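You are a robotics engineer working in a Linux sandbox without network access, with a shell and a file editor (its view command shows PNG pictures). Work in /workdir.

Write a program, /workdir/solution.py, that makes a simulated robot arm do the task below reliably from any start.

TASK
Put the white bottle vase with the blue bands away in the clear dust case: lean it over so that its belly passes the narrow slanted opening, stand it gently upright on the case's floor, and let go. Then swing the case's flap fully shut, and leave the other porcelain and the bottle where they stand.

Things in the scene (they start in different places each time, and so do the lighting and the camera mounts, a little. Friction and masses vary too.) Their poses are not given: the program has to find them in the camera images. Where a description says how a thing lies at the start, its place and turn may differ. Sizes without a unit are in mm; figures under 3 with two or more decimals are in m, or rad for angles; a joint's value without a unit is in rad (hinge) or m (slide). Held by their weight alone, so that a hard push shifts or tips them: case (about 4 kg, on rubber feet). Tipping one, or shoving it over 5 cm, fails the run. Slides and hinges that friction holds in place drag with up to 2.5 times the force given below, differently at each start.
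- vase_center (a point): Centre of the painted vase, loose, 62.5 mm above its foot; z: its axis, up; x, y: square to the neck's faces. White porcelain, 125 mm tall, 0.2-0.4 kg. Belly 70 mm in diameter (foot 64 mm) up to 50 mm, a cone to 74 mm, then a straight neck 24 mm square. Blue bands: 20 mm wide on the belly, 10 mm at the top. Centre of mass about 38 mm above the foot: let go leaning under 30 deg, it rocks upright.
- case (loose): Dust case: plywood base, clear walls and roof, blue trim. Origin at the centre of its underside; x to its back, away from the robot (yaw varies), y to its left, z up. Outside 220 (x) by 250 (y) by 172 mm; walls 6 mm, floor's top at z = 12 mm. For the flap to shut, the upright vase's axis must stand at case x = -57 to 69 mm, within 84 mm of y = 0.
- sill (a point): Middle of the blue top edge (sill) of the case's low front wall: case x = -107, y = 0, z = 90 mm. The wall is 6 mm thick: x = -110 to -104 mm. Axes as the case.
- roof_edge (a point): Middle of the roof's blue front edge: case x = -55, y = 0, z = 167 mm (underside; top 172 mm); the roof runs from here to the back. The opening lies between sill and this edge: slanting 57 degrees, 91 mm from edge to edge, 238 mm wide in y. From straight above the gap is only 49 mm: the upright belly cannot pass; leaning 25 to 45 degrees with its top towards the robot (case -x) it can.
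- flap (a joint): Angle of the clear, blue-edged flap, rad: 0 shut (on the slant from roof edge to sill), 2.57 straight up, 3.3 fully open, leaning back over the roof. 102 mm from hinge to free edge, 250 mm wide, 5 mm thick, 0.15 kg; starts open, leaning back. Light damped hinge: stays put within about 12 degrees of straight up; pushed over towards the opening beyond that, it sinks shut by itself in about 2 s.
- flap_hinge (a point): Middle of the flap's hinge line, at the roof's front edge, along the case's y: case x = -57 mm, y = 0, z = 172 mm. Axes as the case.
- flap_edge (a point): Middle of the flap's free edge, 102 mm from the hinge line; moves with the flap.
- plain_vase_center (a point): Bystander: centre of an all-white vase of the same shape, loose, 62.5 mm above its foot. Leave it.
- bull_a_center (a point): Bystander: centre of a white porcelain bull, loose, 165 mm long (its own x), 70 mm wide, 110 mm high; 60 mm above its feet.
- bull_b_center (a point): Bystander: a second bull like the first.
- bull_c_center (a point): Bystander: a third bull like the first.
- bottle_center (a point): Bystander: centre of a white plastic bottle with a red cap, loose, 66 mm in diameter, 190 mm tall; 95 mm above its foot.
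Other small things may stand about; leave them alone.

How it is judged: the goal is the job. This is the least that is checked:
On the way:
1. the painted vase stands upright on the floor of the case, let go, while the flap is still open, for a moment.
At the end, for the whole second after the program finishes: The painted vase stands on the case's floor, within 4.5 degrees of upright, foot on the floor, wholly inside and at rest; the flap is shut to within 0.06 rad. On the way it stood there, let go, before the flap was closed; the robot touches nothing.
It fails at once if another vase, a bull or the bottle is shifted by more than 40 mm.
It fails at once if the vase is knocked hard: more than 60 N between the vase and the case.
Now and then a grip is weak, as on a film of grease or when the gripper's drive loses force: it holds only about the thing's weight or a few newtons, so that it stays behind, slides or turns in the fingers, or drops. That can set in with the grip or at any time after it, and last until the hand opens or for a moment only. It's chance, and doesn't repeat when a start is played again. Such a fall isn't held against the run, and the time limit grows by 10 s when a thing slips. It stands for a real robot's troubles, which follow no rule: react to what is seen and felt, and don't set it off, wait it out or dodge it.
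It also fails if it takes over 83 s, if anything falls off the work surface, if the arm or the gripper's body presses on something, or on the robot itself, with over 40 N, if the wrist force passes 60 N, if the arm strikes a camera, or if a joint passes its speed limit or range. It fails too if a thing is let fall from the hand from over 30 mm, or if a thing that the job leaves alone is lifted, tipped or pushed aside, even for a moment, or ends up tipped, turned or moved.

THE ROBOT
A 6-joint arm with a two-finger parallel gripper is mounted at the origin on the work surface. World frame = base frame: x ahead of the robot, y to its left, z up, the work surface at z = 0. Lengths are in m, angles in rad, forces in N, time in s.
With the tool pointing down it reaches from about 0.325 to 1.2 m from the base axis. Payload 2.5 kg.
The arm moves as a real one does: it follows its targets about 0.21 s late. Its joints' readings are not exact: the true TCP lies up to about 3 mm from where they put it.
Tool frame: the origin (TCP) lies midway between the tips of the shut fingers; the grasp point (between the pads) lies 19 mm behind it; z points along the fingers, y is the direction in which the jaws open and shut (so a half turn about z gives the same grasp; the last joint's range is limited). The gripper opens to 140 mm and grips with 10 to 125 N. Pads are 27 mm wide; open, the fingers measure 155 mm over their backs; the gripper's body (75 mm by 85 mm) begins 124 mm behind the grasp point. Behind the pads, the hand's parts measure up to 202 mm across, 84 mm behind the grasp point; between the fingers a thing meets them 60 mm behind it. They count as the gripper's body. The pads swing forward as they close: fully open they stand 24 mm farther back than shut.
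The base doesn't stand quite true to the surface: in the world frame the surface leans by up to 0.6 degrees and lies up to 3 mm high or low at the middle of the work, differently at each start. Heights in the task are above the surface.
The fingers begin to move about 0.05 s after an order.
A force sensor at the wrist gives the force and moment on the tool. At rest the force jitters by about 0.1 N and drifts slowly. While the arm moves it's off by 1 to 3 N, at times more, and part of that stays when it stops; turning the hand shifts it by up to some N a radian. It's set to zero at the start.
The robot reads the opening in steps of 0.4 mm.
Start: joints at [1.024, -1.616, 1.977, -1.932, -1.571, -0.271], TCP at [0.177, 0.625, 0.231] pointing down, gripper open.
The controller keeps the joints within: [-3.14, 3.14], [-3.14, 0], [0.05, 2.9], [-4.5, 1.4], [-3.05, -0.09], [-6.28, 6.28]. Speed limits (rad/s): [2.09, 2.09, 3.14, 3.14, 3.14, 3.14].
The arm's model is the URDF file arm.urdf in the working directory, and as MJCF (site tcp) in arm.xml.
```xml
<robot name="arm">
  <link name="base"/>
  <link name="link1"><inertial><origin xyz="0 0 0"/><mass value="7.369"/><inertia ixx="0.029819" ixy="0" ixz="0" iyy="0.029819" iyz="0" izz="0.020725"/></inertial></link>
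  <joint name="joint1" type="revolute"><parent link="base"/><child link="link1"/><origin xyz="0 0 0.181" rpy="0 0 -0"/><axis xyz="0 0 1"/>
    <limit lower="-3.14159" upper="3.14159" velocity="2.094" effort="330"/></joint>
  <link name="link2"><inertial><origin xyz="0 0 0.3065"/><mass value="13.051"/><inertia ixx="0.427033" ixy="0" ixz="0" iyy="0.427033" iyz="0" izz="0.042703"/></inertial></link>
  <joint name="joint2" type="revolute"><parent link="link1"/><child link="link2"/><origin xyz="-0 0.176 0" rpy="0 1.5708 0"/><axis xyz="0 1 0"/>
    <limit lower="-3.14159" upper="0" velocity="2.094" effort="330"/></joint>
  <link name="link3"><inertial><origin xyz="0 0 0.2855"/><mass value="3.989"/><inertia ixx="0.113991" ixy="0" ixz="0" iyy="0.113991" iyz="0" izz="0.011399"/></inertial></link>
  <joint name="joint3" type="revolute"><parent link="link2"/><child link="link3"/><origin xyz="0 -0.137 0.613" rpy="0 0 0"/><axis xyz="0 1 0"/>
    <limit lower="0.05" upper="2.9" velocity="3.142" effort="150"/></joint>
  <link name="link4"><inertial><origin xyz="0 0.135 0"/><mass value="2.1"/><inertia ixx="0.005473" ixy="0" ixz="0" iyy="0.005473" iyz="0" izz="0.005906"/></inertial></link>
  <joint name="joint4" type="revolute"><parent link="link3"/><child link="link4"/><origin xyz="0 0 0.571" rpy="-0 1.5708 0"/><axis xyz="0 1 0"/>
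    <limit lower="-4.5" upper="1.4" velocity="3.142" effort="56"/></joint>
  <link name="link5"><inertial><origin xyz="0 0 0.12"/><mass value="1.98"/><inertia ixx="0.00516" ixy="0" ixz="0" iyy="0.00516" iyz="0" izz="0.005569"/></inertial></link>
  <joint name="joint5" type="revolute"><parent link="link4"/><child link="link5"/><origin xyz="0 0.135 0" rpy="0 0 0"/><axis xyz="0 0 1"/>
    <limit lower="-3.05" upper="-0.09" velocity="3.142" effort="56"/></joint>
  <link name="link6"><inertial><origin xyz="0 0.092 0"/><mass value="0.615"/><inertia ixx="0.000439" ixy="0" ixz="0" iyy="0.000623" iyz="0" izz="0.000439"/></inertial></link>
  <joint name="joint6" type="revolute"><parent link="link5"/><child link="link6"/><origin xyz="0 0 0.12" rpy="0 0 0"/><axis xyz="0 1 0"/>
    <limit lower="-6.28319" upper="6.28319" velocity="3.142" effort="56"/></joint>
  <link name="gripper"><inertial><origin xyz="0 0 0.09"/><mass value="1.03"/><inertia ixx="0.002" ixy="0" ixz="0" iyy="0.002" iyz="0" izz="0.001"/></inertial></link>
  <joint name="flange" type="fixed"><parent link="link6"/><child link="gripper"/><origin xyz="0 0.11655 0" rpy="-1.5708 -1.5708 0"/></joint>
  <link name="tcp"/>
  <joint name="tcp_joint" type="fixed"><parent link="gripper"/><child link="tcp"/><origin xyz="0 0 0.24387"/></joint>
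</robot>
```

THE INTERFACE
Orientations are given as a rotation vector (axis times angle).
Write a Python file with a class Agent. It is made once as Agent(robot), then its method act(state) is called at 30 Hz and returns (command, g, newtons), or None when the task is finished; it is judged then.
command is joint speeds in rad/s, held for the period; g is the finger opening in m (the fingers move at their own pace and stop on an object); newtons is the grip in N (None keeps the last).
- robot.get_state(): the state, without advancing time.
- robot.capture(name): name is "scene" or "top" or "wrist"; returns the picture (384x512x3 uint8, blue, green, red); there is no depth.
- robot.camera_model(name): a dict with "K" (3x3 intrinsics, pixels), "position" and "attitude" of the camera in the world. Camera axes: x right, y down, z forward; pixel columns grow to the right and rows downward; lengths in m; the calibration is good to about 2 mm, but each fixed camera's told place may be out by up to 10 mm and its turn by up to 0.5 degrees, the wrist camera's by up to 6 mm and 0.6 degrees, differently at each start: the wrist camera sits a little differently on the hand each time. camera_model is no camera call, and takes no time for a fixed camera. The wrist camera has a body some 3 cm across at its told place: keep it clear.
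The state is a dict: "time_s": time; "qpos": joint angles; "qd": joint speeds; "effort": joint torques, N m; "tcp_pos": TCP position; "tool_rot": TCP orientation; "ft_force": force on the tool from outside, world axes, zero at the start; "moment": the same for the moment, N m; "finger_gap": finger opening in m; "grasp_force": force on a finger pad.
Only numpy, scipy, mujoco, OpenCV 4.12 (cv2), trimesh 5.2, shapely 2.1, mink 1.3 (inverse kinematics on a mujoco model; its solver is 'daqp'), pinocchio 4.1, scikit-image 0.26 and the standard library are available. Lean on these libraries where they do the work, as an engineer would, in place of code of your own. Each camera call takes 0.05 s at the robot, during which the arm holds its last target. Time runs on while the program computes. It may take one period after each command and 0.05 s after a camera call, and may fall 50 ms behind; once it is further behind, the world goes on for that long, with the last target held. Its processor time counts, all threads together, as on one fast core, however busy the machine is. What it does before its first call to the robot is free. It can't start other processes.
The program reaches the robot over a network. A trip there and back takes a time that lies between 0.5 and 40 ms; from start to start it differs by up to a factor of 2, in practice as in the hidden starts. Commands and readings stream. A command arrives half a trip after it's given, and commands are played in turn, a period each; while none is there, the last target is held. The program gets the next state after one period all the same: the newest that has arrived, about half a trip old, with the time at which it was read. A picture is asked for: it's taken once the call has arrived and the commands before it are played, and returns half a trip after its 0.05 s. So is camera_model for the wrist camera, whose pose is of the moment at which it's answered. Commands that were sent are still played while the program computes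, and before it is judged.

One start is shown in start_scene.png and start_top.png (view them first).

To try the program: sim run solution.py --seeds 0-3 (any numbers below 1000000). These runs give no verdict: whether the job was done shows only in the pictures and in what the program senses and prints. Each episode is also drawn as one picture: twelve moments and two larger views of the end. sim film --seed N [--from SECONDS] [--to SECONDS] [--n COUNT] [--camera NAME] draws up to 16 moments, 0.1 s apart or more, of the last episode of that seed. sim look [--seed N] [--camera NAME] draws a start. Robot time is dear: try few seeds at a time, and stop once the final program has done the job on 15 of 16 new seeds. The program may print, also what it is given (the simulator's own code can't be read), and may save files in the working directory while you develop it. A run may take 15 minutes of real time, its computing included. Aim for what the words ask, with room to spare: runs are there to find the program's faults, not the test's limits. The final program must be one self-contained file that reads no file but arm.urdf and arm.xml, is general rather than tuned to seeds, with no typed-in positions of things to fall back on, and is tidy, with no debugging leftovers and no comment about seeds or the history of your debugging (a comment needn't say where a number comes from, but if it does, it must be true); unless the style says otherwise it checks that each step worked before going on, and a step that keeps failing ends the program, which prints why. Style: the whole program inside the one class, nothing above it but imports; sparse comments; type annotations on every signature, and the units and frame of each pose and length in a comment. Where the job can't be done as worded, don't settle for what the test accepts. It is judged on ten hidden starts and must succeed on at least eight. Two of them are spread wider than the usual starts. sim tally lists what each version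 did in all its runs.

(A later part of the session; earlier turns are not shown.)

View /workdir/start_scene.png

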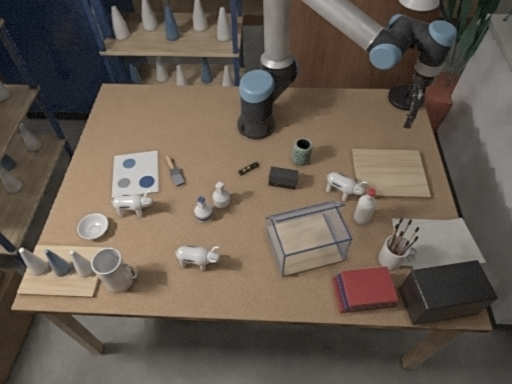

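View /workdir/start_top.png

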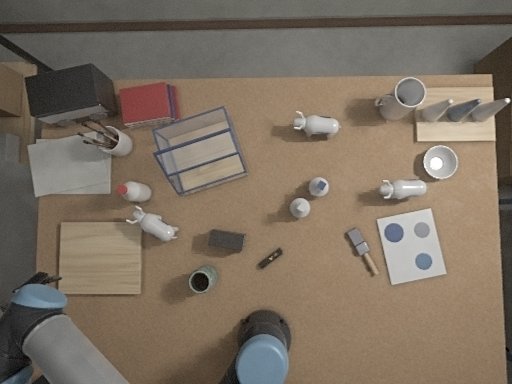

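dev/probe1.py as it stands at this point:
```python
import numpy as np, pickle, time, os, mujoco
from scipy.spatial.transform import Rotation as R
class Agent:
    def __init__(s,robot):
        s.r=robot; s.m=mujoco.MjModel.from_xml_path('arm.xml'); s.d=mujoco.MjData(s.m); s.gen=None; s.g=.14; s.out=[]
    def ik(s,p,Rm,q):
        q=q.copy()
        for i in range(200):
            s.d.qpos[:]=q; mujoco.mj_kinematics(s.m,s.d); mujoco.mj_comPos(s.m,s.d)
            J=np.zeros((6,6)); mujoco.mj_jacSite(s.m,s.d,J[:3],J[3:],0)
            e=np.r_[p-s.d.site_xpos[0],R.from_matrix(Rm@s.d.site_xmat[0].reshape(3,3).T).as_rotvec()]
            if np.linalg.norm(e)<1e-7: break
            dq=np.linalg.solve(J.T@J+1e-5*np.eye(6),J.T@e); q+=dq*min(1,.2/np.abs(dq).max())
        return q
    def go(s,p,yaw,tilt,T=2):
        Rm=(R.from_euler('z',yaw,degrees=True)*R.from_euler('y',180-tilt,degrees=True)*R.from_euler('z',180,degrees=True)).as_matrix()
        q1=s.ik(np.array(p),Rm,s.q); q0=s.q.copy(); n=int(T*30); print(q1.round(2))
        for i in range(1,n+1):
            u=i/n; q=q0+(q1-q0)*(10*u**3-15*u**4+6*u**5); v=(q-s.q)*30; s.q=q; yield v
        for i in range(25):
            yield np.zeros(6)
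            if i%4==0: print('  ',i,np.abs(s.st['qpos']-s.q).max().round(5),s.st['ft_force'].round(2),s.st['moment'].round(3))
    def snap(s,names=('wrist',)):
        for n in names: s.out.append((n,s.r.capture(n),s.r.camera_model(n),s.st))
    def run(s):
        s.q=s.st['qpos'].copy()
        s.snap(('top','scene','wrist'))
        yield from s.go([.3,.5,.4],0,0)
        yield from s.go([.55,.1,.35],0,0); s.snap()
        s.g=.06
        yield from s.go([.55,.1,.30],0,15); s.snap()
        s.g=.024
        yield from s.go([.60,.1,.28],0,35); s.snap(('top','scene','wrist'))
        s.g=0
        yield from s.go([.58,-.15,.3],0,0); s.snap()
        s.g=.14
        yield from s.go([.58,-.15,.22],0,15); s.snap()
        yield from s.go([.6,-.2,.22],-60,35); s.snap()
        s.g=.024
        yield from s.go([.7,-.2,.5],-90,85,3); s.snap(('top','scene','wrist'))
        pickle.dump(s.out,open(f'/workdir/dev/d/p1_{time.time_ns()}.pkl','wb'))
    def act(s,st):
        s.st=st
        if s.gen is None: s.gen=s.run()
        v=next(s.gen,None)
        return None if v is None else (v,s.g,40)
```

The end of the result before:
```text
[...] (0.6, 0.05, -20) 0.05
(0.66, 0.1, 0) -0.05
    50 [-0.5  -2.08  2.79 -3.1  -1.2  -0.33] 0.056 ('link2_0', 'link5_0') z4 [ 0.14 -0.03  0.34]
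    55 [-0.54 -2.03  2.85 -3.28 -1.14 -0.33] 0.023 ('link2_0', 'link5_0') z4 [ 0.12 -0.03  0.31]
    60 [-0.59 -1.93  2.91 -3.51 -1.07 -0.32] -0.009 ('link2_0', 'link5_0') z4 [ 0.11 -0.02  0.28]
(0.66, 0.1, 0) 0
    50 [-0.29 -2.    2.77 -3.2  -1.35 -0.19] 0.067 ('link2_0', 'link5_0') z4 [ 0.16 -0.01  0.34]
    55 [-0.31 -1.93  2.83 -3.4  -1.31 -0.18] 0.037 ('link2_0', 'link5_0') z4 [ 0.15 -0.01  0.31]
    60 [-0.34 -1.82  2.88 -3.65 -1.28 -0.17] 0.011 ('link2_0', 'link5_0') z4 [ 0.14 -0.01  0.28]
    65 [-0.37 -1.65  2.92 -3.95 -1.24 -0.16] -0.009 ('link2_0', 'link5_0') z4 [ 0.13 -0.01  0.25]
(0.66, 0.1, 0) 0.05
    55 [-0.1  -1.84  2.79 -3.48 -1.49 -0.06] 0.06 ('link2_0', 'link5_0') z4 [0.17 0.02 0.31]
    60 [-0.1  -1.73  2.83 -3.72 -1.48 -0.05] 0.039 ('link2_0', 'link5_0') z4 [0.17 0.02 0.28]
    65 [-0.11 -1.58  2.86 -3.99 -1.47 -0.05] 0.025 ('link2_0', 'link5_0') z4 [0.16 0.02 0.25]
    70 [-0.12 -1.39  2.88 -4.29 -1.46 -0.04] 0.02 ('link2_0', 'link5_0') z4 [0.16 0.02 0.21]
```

```bash
cd /workdir; python3 - <<'E'
s=open('dev/probe1.py').read()
a=s.index("        yield from s.go([.55,.1,.35]"); b=s.index("        pickle.dump")
s=s[:a]+'''        for p,yaw,tilt in [([.58,.07,.32],0,10),([.60,.13,.30],-70,15),([.66,.1,.30],-140,15),([.6,.0,.30],70,20),([.52,.07,.22],-10,35),([.50,.07,.16],-10,45),([.50,.03,.2],25,40),([.5,-.18,.17],0,25),([.5,-.15,.17],-70,25),([.48,-.25,.15],60,35)]:
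            yield from s.go(p,yaw,tilt,2.2); s.snap()
        s.g=.024
        yield from s.go([.48,-.25,.3],60,35); s.snap()
'''+s[b:]
s=s.replace("if i%4==0:","if 0:").replace('range(25)','range(18)').replace('p1_','p2_')
s=s.replace("        for p,yaw,tilt in","        for p,yaw,tilt in").replace("([.6,.0,.30],70,20),","([.6,.0,.33],-30,10),([.6,.0,.30],70,20),([.5,.05,.30],0,20),").replace("([.5,-.18,.17],0,25)","([.46,-.1,.27],0,25),([.5,-.18,.17],0,25)")
s=s.replace("            yield from s.go(p,yaw,tilt,2.2)","            s.g=.05 if p[2]<.25 else .14\n            yield from s.go(p,yaw,tilt,2.2)").replace("[.50,.07,.16]","[.48,.07,.17]")
open('dev/probe2.py','w').write(s)
E
sim run dev/probe2.py --seeds 0 | grep -v '^    \['; python3 -c "
import pickle,glob,cv2,numpy as np
o=pickle.load(open(sorted(glob.glob('dev/d/p2*'))[-1],'rb'))
w=[x[1] for x in o]; print(len(w)); w=w[1:17]
cv2.imwrite('m.png',np.vstack([np.hstack(w[i:i+4]) for i in (0,4,8,12)]))
"
```

View /workdir/m.png

```text
seed 0: ran (43.82 s)
  peaks (forces smoothed over 0.04 s; joint_speed as a share of its limit): {'wrist_N': 1.84, 'joint_speed': 0.81}
  printed:
seed 0 drawn, picture: /workdir/pics/film_4_0.png
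1 run
17
```

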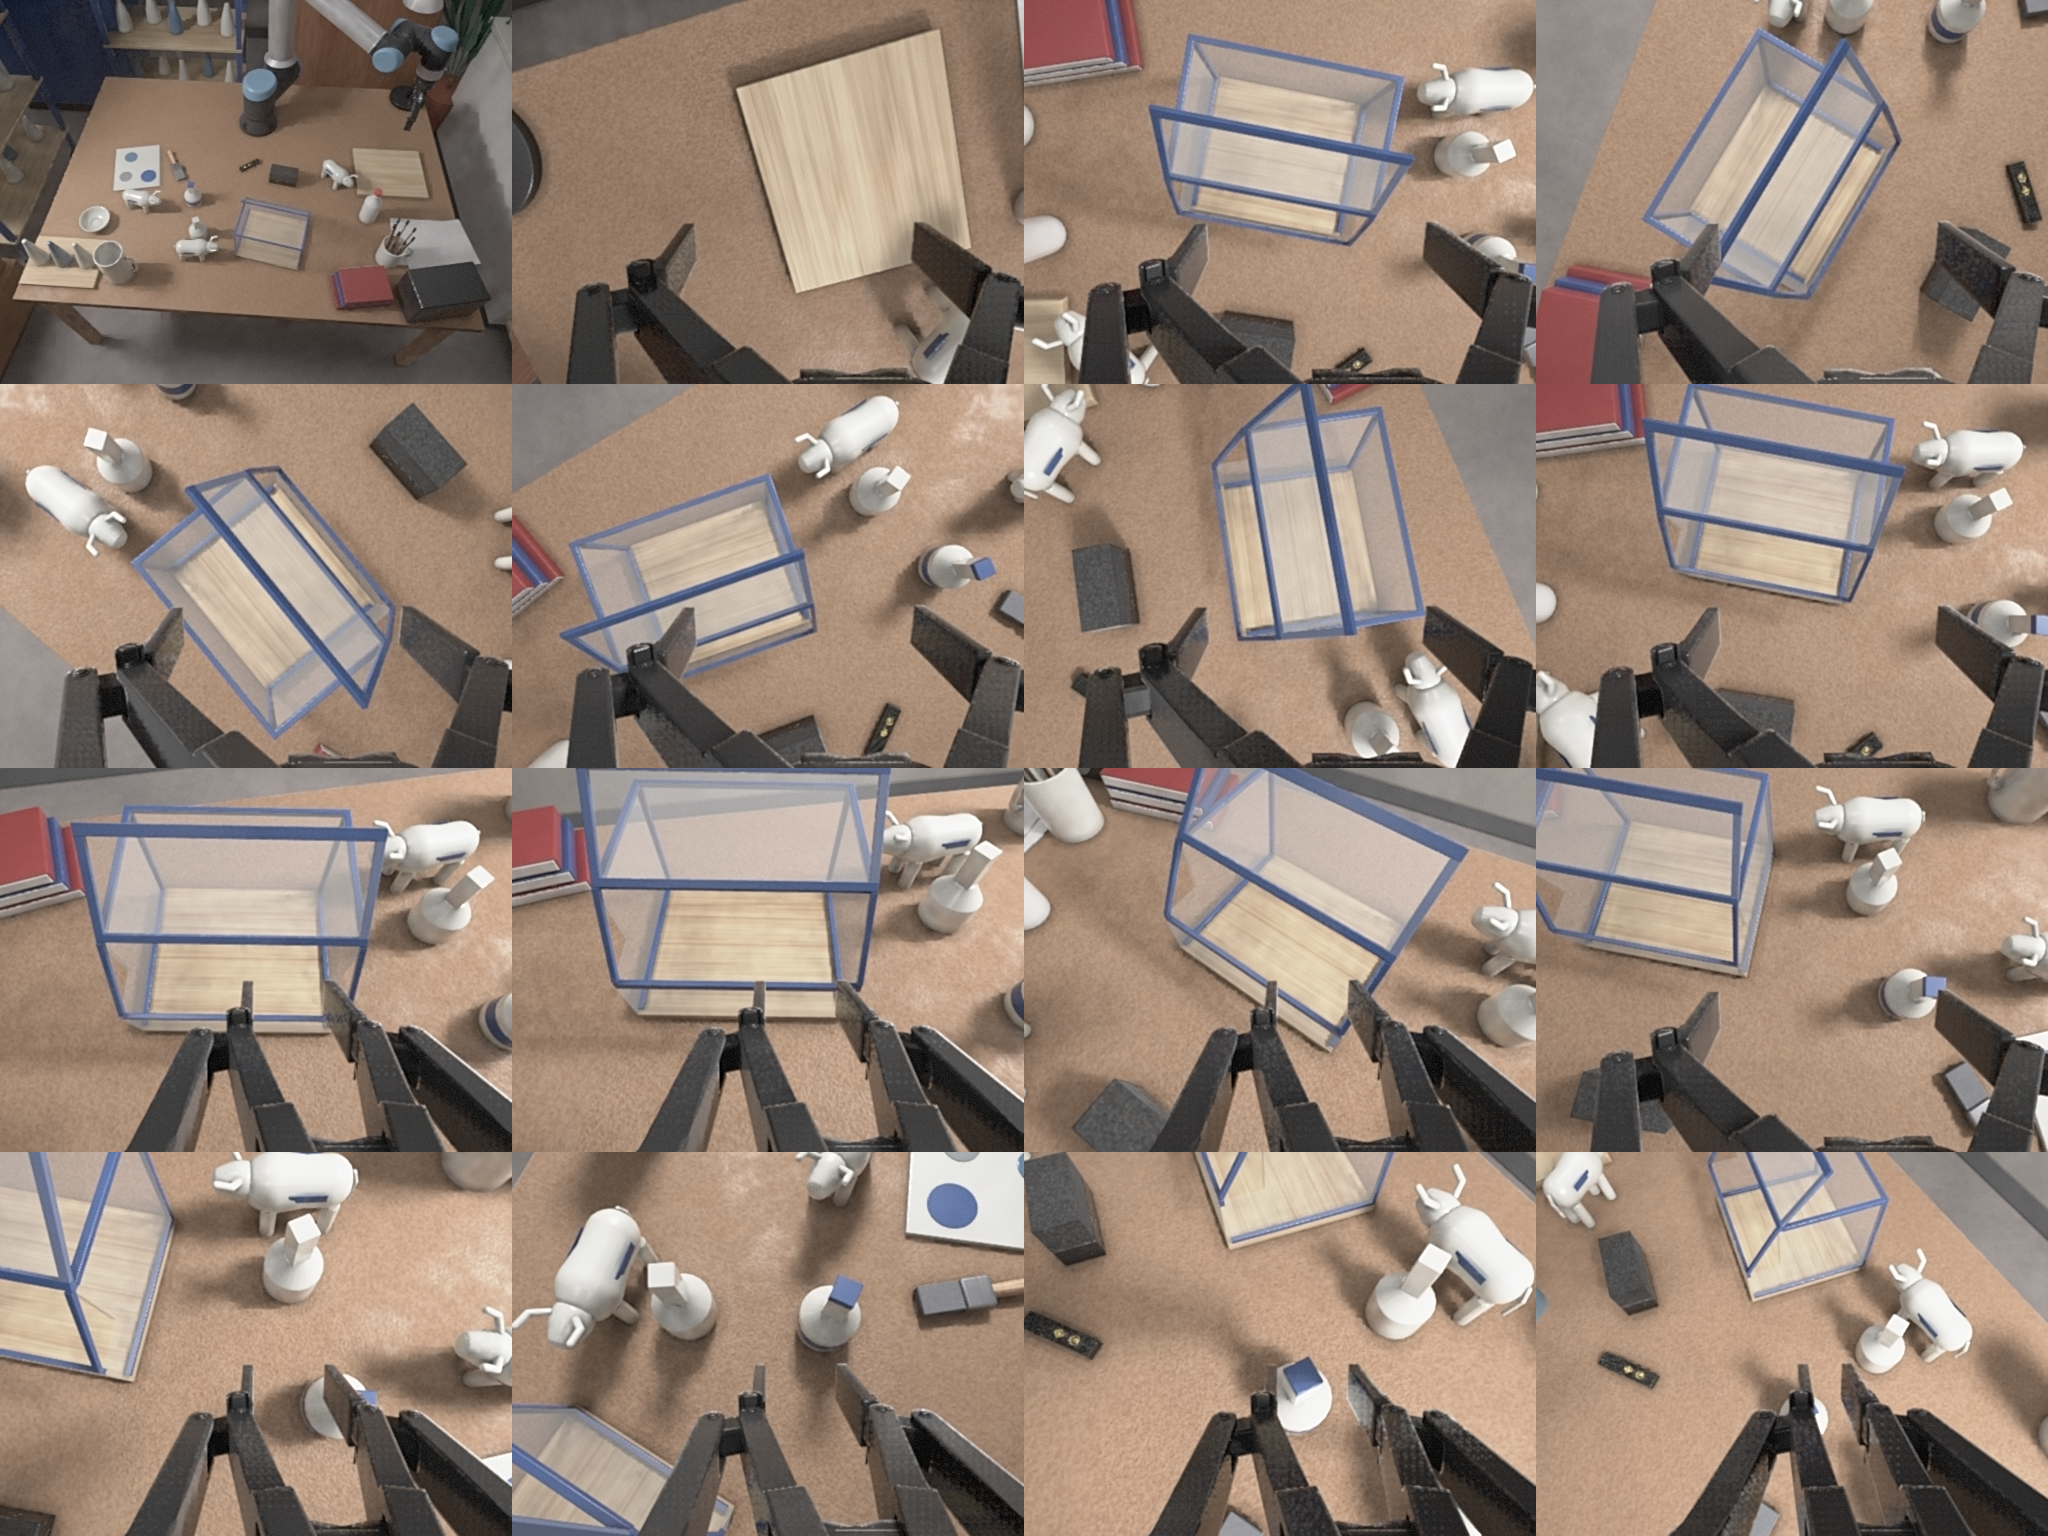

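```bash
cd /workdir; cat > dev/fit1.py <<'E'
import pickle,glob,cv2,numpy as np,sys
from scipy.spatial.transform import Rotation as R
from scipy.optimize import least_squares
from scipy.ndimage import map_coordinates
np.set_printoptions(precision=2,suppress=True,linewidth=150)
o=pickle.load(open(sorted(glob.glob('dev/d/p2*'))[0],'rb'))
def blue(im):
    f=im.astype(np.float32); return (f[...,0]-f[...,2])/(f[...,0]+f[...,2]+20)
def proj(m,P,c):
    p=R.from_rotvec(m['attitude']).inv().apply(P-m['position']); p=R.from_rotvec(np.radians(c[3:6])).inv().apply(p-c[:3]/1000)
    n=p[:,:2]/p[:,2:]; n=n*(1+c[6]/100+c[7]/100*(n**2).sum(1,keepdims=True))
    return n*m['K'][0,0]+m['K'][:2,2],p[:,2]
g0=np.array([-107,87, -53,170, 107,169, 122,169, 122,15, 107,122, 122,-104,92,-58,167, 8,244, 121,-48,182,5,241.])
def segs(g):
    S=[((g[0],-110,g[1]),(g[0],110,g[1])),((g[2],-110,g[3]),(g[2],110,g[3])),((g[4],-110,g[5]),(g[4],110,g[5])),((g[17],-110,g[18]),(g[17],110,g[18]))]
    for s in(-1,1):
        S+=[((-30,s*g[6],g[7]),(100,s*g[6],g[7])),((-95,s*g[8],g[9]),(95,s*g[8],g[9])),((g[10],s*g[11],25),(g[10],s*g[11],155)),((g[13],s*g[12],g[14]),(g[15],s*g[12],g[16])),((g[20],s*g[19],g[21]),(g[22],s*g[19],g[23]))]
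    return np.array(S)/1000
def T(p,P): return R.from_euler('zyx',p[3:6],degrees=True).apply(P)+p[:3]/1000
N=16; w=np.linspace(.08,.92,N)[None,:,None]
def pts(x): S=segs(x[14:]); return T(x[8:14],(S[:,:1]*(1-w)+S[:,1:]*w).reshape(-1,3))
idx=list(range(3,14)); B={i:cv2.GaussianBlur(blue(o[i][1]),(0,0),.7) for i in idx}
x0=np.r_[np.zeros(8),635,65,0,-9,0,0,g0]; x=x0.copy()
sg=np.r_[4,4,4,.4,.4,.4,1,2,50,50,3,20,.5,.5,np.ones(len(g0))*2]
for it,rad in enumerate((14,12,8,6,6,6)):
    M=[]
    for i in idx:
        u,z=proj(o[i][2],pts(x),x[:8]); t=np.gradient(u.reshape(-1,N,2),axis=1).reshape(-1,2); t/=np.linalg.norm(t,axis=1)[:,None]; n=t[:,::-1]*[1,-1]
        s=np.arange(-rad-5,rad+5.1,.25); q=u[:,None]+s[:,None]*n[:,None]
        pr=map_coordinates(B[i],[q[...,1],q[...,0]],order=1,cval=np.nan); K=[]
        for k,p in enumerate(pr):
            if np.isnan(p).any(): continue
            j=20+np.argmax(p[20:-20]); 
            if p[j]<.08: continue
            d=np.gradient(p); a=np.argmax(d[:j]); b=j+np.argmin(d[j:])
            lo=p[max(a-10,0)];hi=p[min(b+10,len(p)-1)]
            if p[j]-max(lo,hi)<.1: continue
            wd=(s[b]-s[a])*z[k]/326*1000
            if wd>18: continue
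            K.append((k,*(u[k]+n[k]*(s[a]+s[b])/2),*n[k],wd))
        M.append(np.array(K))
    def res(x):
        P=pts(x); return np.concatenate([((proj(o[i][2],P[m[:,0].astype(int)],x[:8])[0]-m[:,1:3])*m[:,3:5]).sum(1) for i,m in zip(idx,M)]+[(x-x0)/sg])
    x=least_squares(res,x,loss='soft_l1' if it<2 else 'cauchy',f_scale=.7).x; r=res(x); print(len(r),np.median(abs(r)),x[:8],x[8:14])
print(g0);print(x[14:])
k=0
for i,m in zip(idx,M):
    rr=r[k:k+len(m)];k+=len(m); b=m[:,0]//N
    print(i,np.array([np.median(rr[b==j]) if (b==j).sum()>3 else np.nan for j in range(14)]),'w',np.array([np.median(m[b==j,5]) if (b==j).sum()>3 else np.nan for j in range(4)]))
ims=[]
for i in(9,10,11,13):
    im=cv2.resize(o[i][1],None,fx=2.5,fy=2.5,interpolation=cv2.INTER_CUBIC)
    for u in (proj(o[i][2],pts(x),x[:8])[0]+.5)*2.5-.5: cv2.circle(im,tuple((u*16).astype(int)),20,(0,255,0),-1,cv2.LINE_AA,4)
    ims.append(im[:800,:1000])
cv2.imwrite('m.png',np.vstack([np.hstack(ims[:2]),np.hstack(ims[2:])]))
E
python3 dev/fit1.py
```

View /workdir/m.png

```text
826 0.46725014206205917 [ -5.16  -2.69 -22.27   0.05   0.7    0.04   6.56   0.97] [642.85  74.06   4.99 -10.96  -0.43   0.03]
1090 1.2205541418909591 [ -8.54  -0.35 -90.54   0.34   1.03   0.12  24.76   0.51] [666.86  64.16  18.36 -11.72  -9.92  -4.67]
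1087 0.3474190301329471 [-3.65 -2.7   3.91  0.08  0.54 -0.02  0.23  0.87] [669.69  71.05  41.75 -11.18 -13.73  -2.69]
1084 0.3283787781890307 [-3.54 -2.42  9.23  0.12  0.52 -0.14 -1.31  0.45] [671.95  73.43  32.32 -11.   -13.22  -2.42]
1113 0.32898800481526325 [-3.41 -2.18  5.2   0.17  0.5  -0.08 -0.21  0.62] [659.64  77.27  28.03 -11.08 -12.72  -2.35]
1110 0.3454196036232213 [-3.57 -2.29  5.28  0.15  0.53 -0.08  0.04 -0.05] [660.31  77.22  27.97 -11.08 -12.79  -2.4 ]
[-107.   87.  -53.  170.  107.  169.  122.  169.  122.   15.  107.  122.  122. -104.   92.  -58.  167.    8.  244.  121.  -48.  182.    5.  241.]
[-107.97   87.26  -35.9   156.51  118.21  118.85  117.98  168.99  109.09  134.41  118.21  107.52  109.47 -103.94   91.94  -25.62  166.95   40.32
  210.16  114.96  -47.96  192.89    5.    167.33]
3 [ 0.1  -0.14 -0.12 -0.07  0.25 -0.38 -4.39   nan   nan -4.5    nan  2.97  2.09   nan] w [7.3  6.06 6.28 9.4 ]
4 [-0.04  0.12  0.01  0.09  0.58 -0.32 -4.43   nan   nan -5.58   nan  3.12 -0.64   nan] w [5.78 6.48 6.11 9.24]
5 [-0.2  -0.1  -0.06 -0.01   nan  0.14 -0.24   nan   nan -0.88   nan  0.02 -1.99  0.96] w [6.67 6.38 5.93 8.64]
6 [ 0.12  0.14  0.14  0.13   nan  0.27  0.51   nan   nan  3.89   nan -0.33   nan   nan] w [6.97 6.59 6.19 8.54]
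7 [-0.06 -0.02  0.05 -0.07   nan -0.08  3.66 -4.1    nan  3.98   nan  2.29   nan  4.48] w [6.92 6.69 6.06 9.47]
8 [-2.02 -0.06 -0.15 -0.25   nan  0.76  4.5   0.28   nan -0.96   nan   nan  4.63   nan] w [10.24  6.76  6.26 10.56]
9 [ 0.11  0.14  0.18 -0.39  0.37  0.85   nan  0.35   nan -0.83   nan   nan   nan -7.06] w [6.17 6.44 5.53 9.52]
10 [-0.3  -0.35   nan   nan  0.83  0.3    nan  0.19   nan  0.71   nan   nan   nan  0.03] w [6.77 8.07  nan  nan]
11 [ 0.21  0.26 -3.79  1.14   nan -0.25  3.42 -3.74   nan   nan   nan   nan   nan   nan] w [ 6.24  7.27 16.02 11.31]
12 [ 0.15  0.31   nan  0.09 -0.38 -0.36 -1.65 -0.42 -0.07   nan   nan   nan   nan   nan] w [ 6.51  6.43   nan 10.18]
13 [-0.94   nan   nan   nan   nan  0.18   nan  0.14   nan   nan   nan   nan   nan   nan] w [7.24  nan  nan  nan]
```

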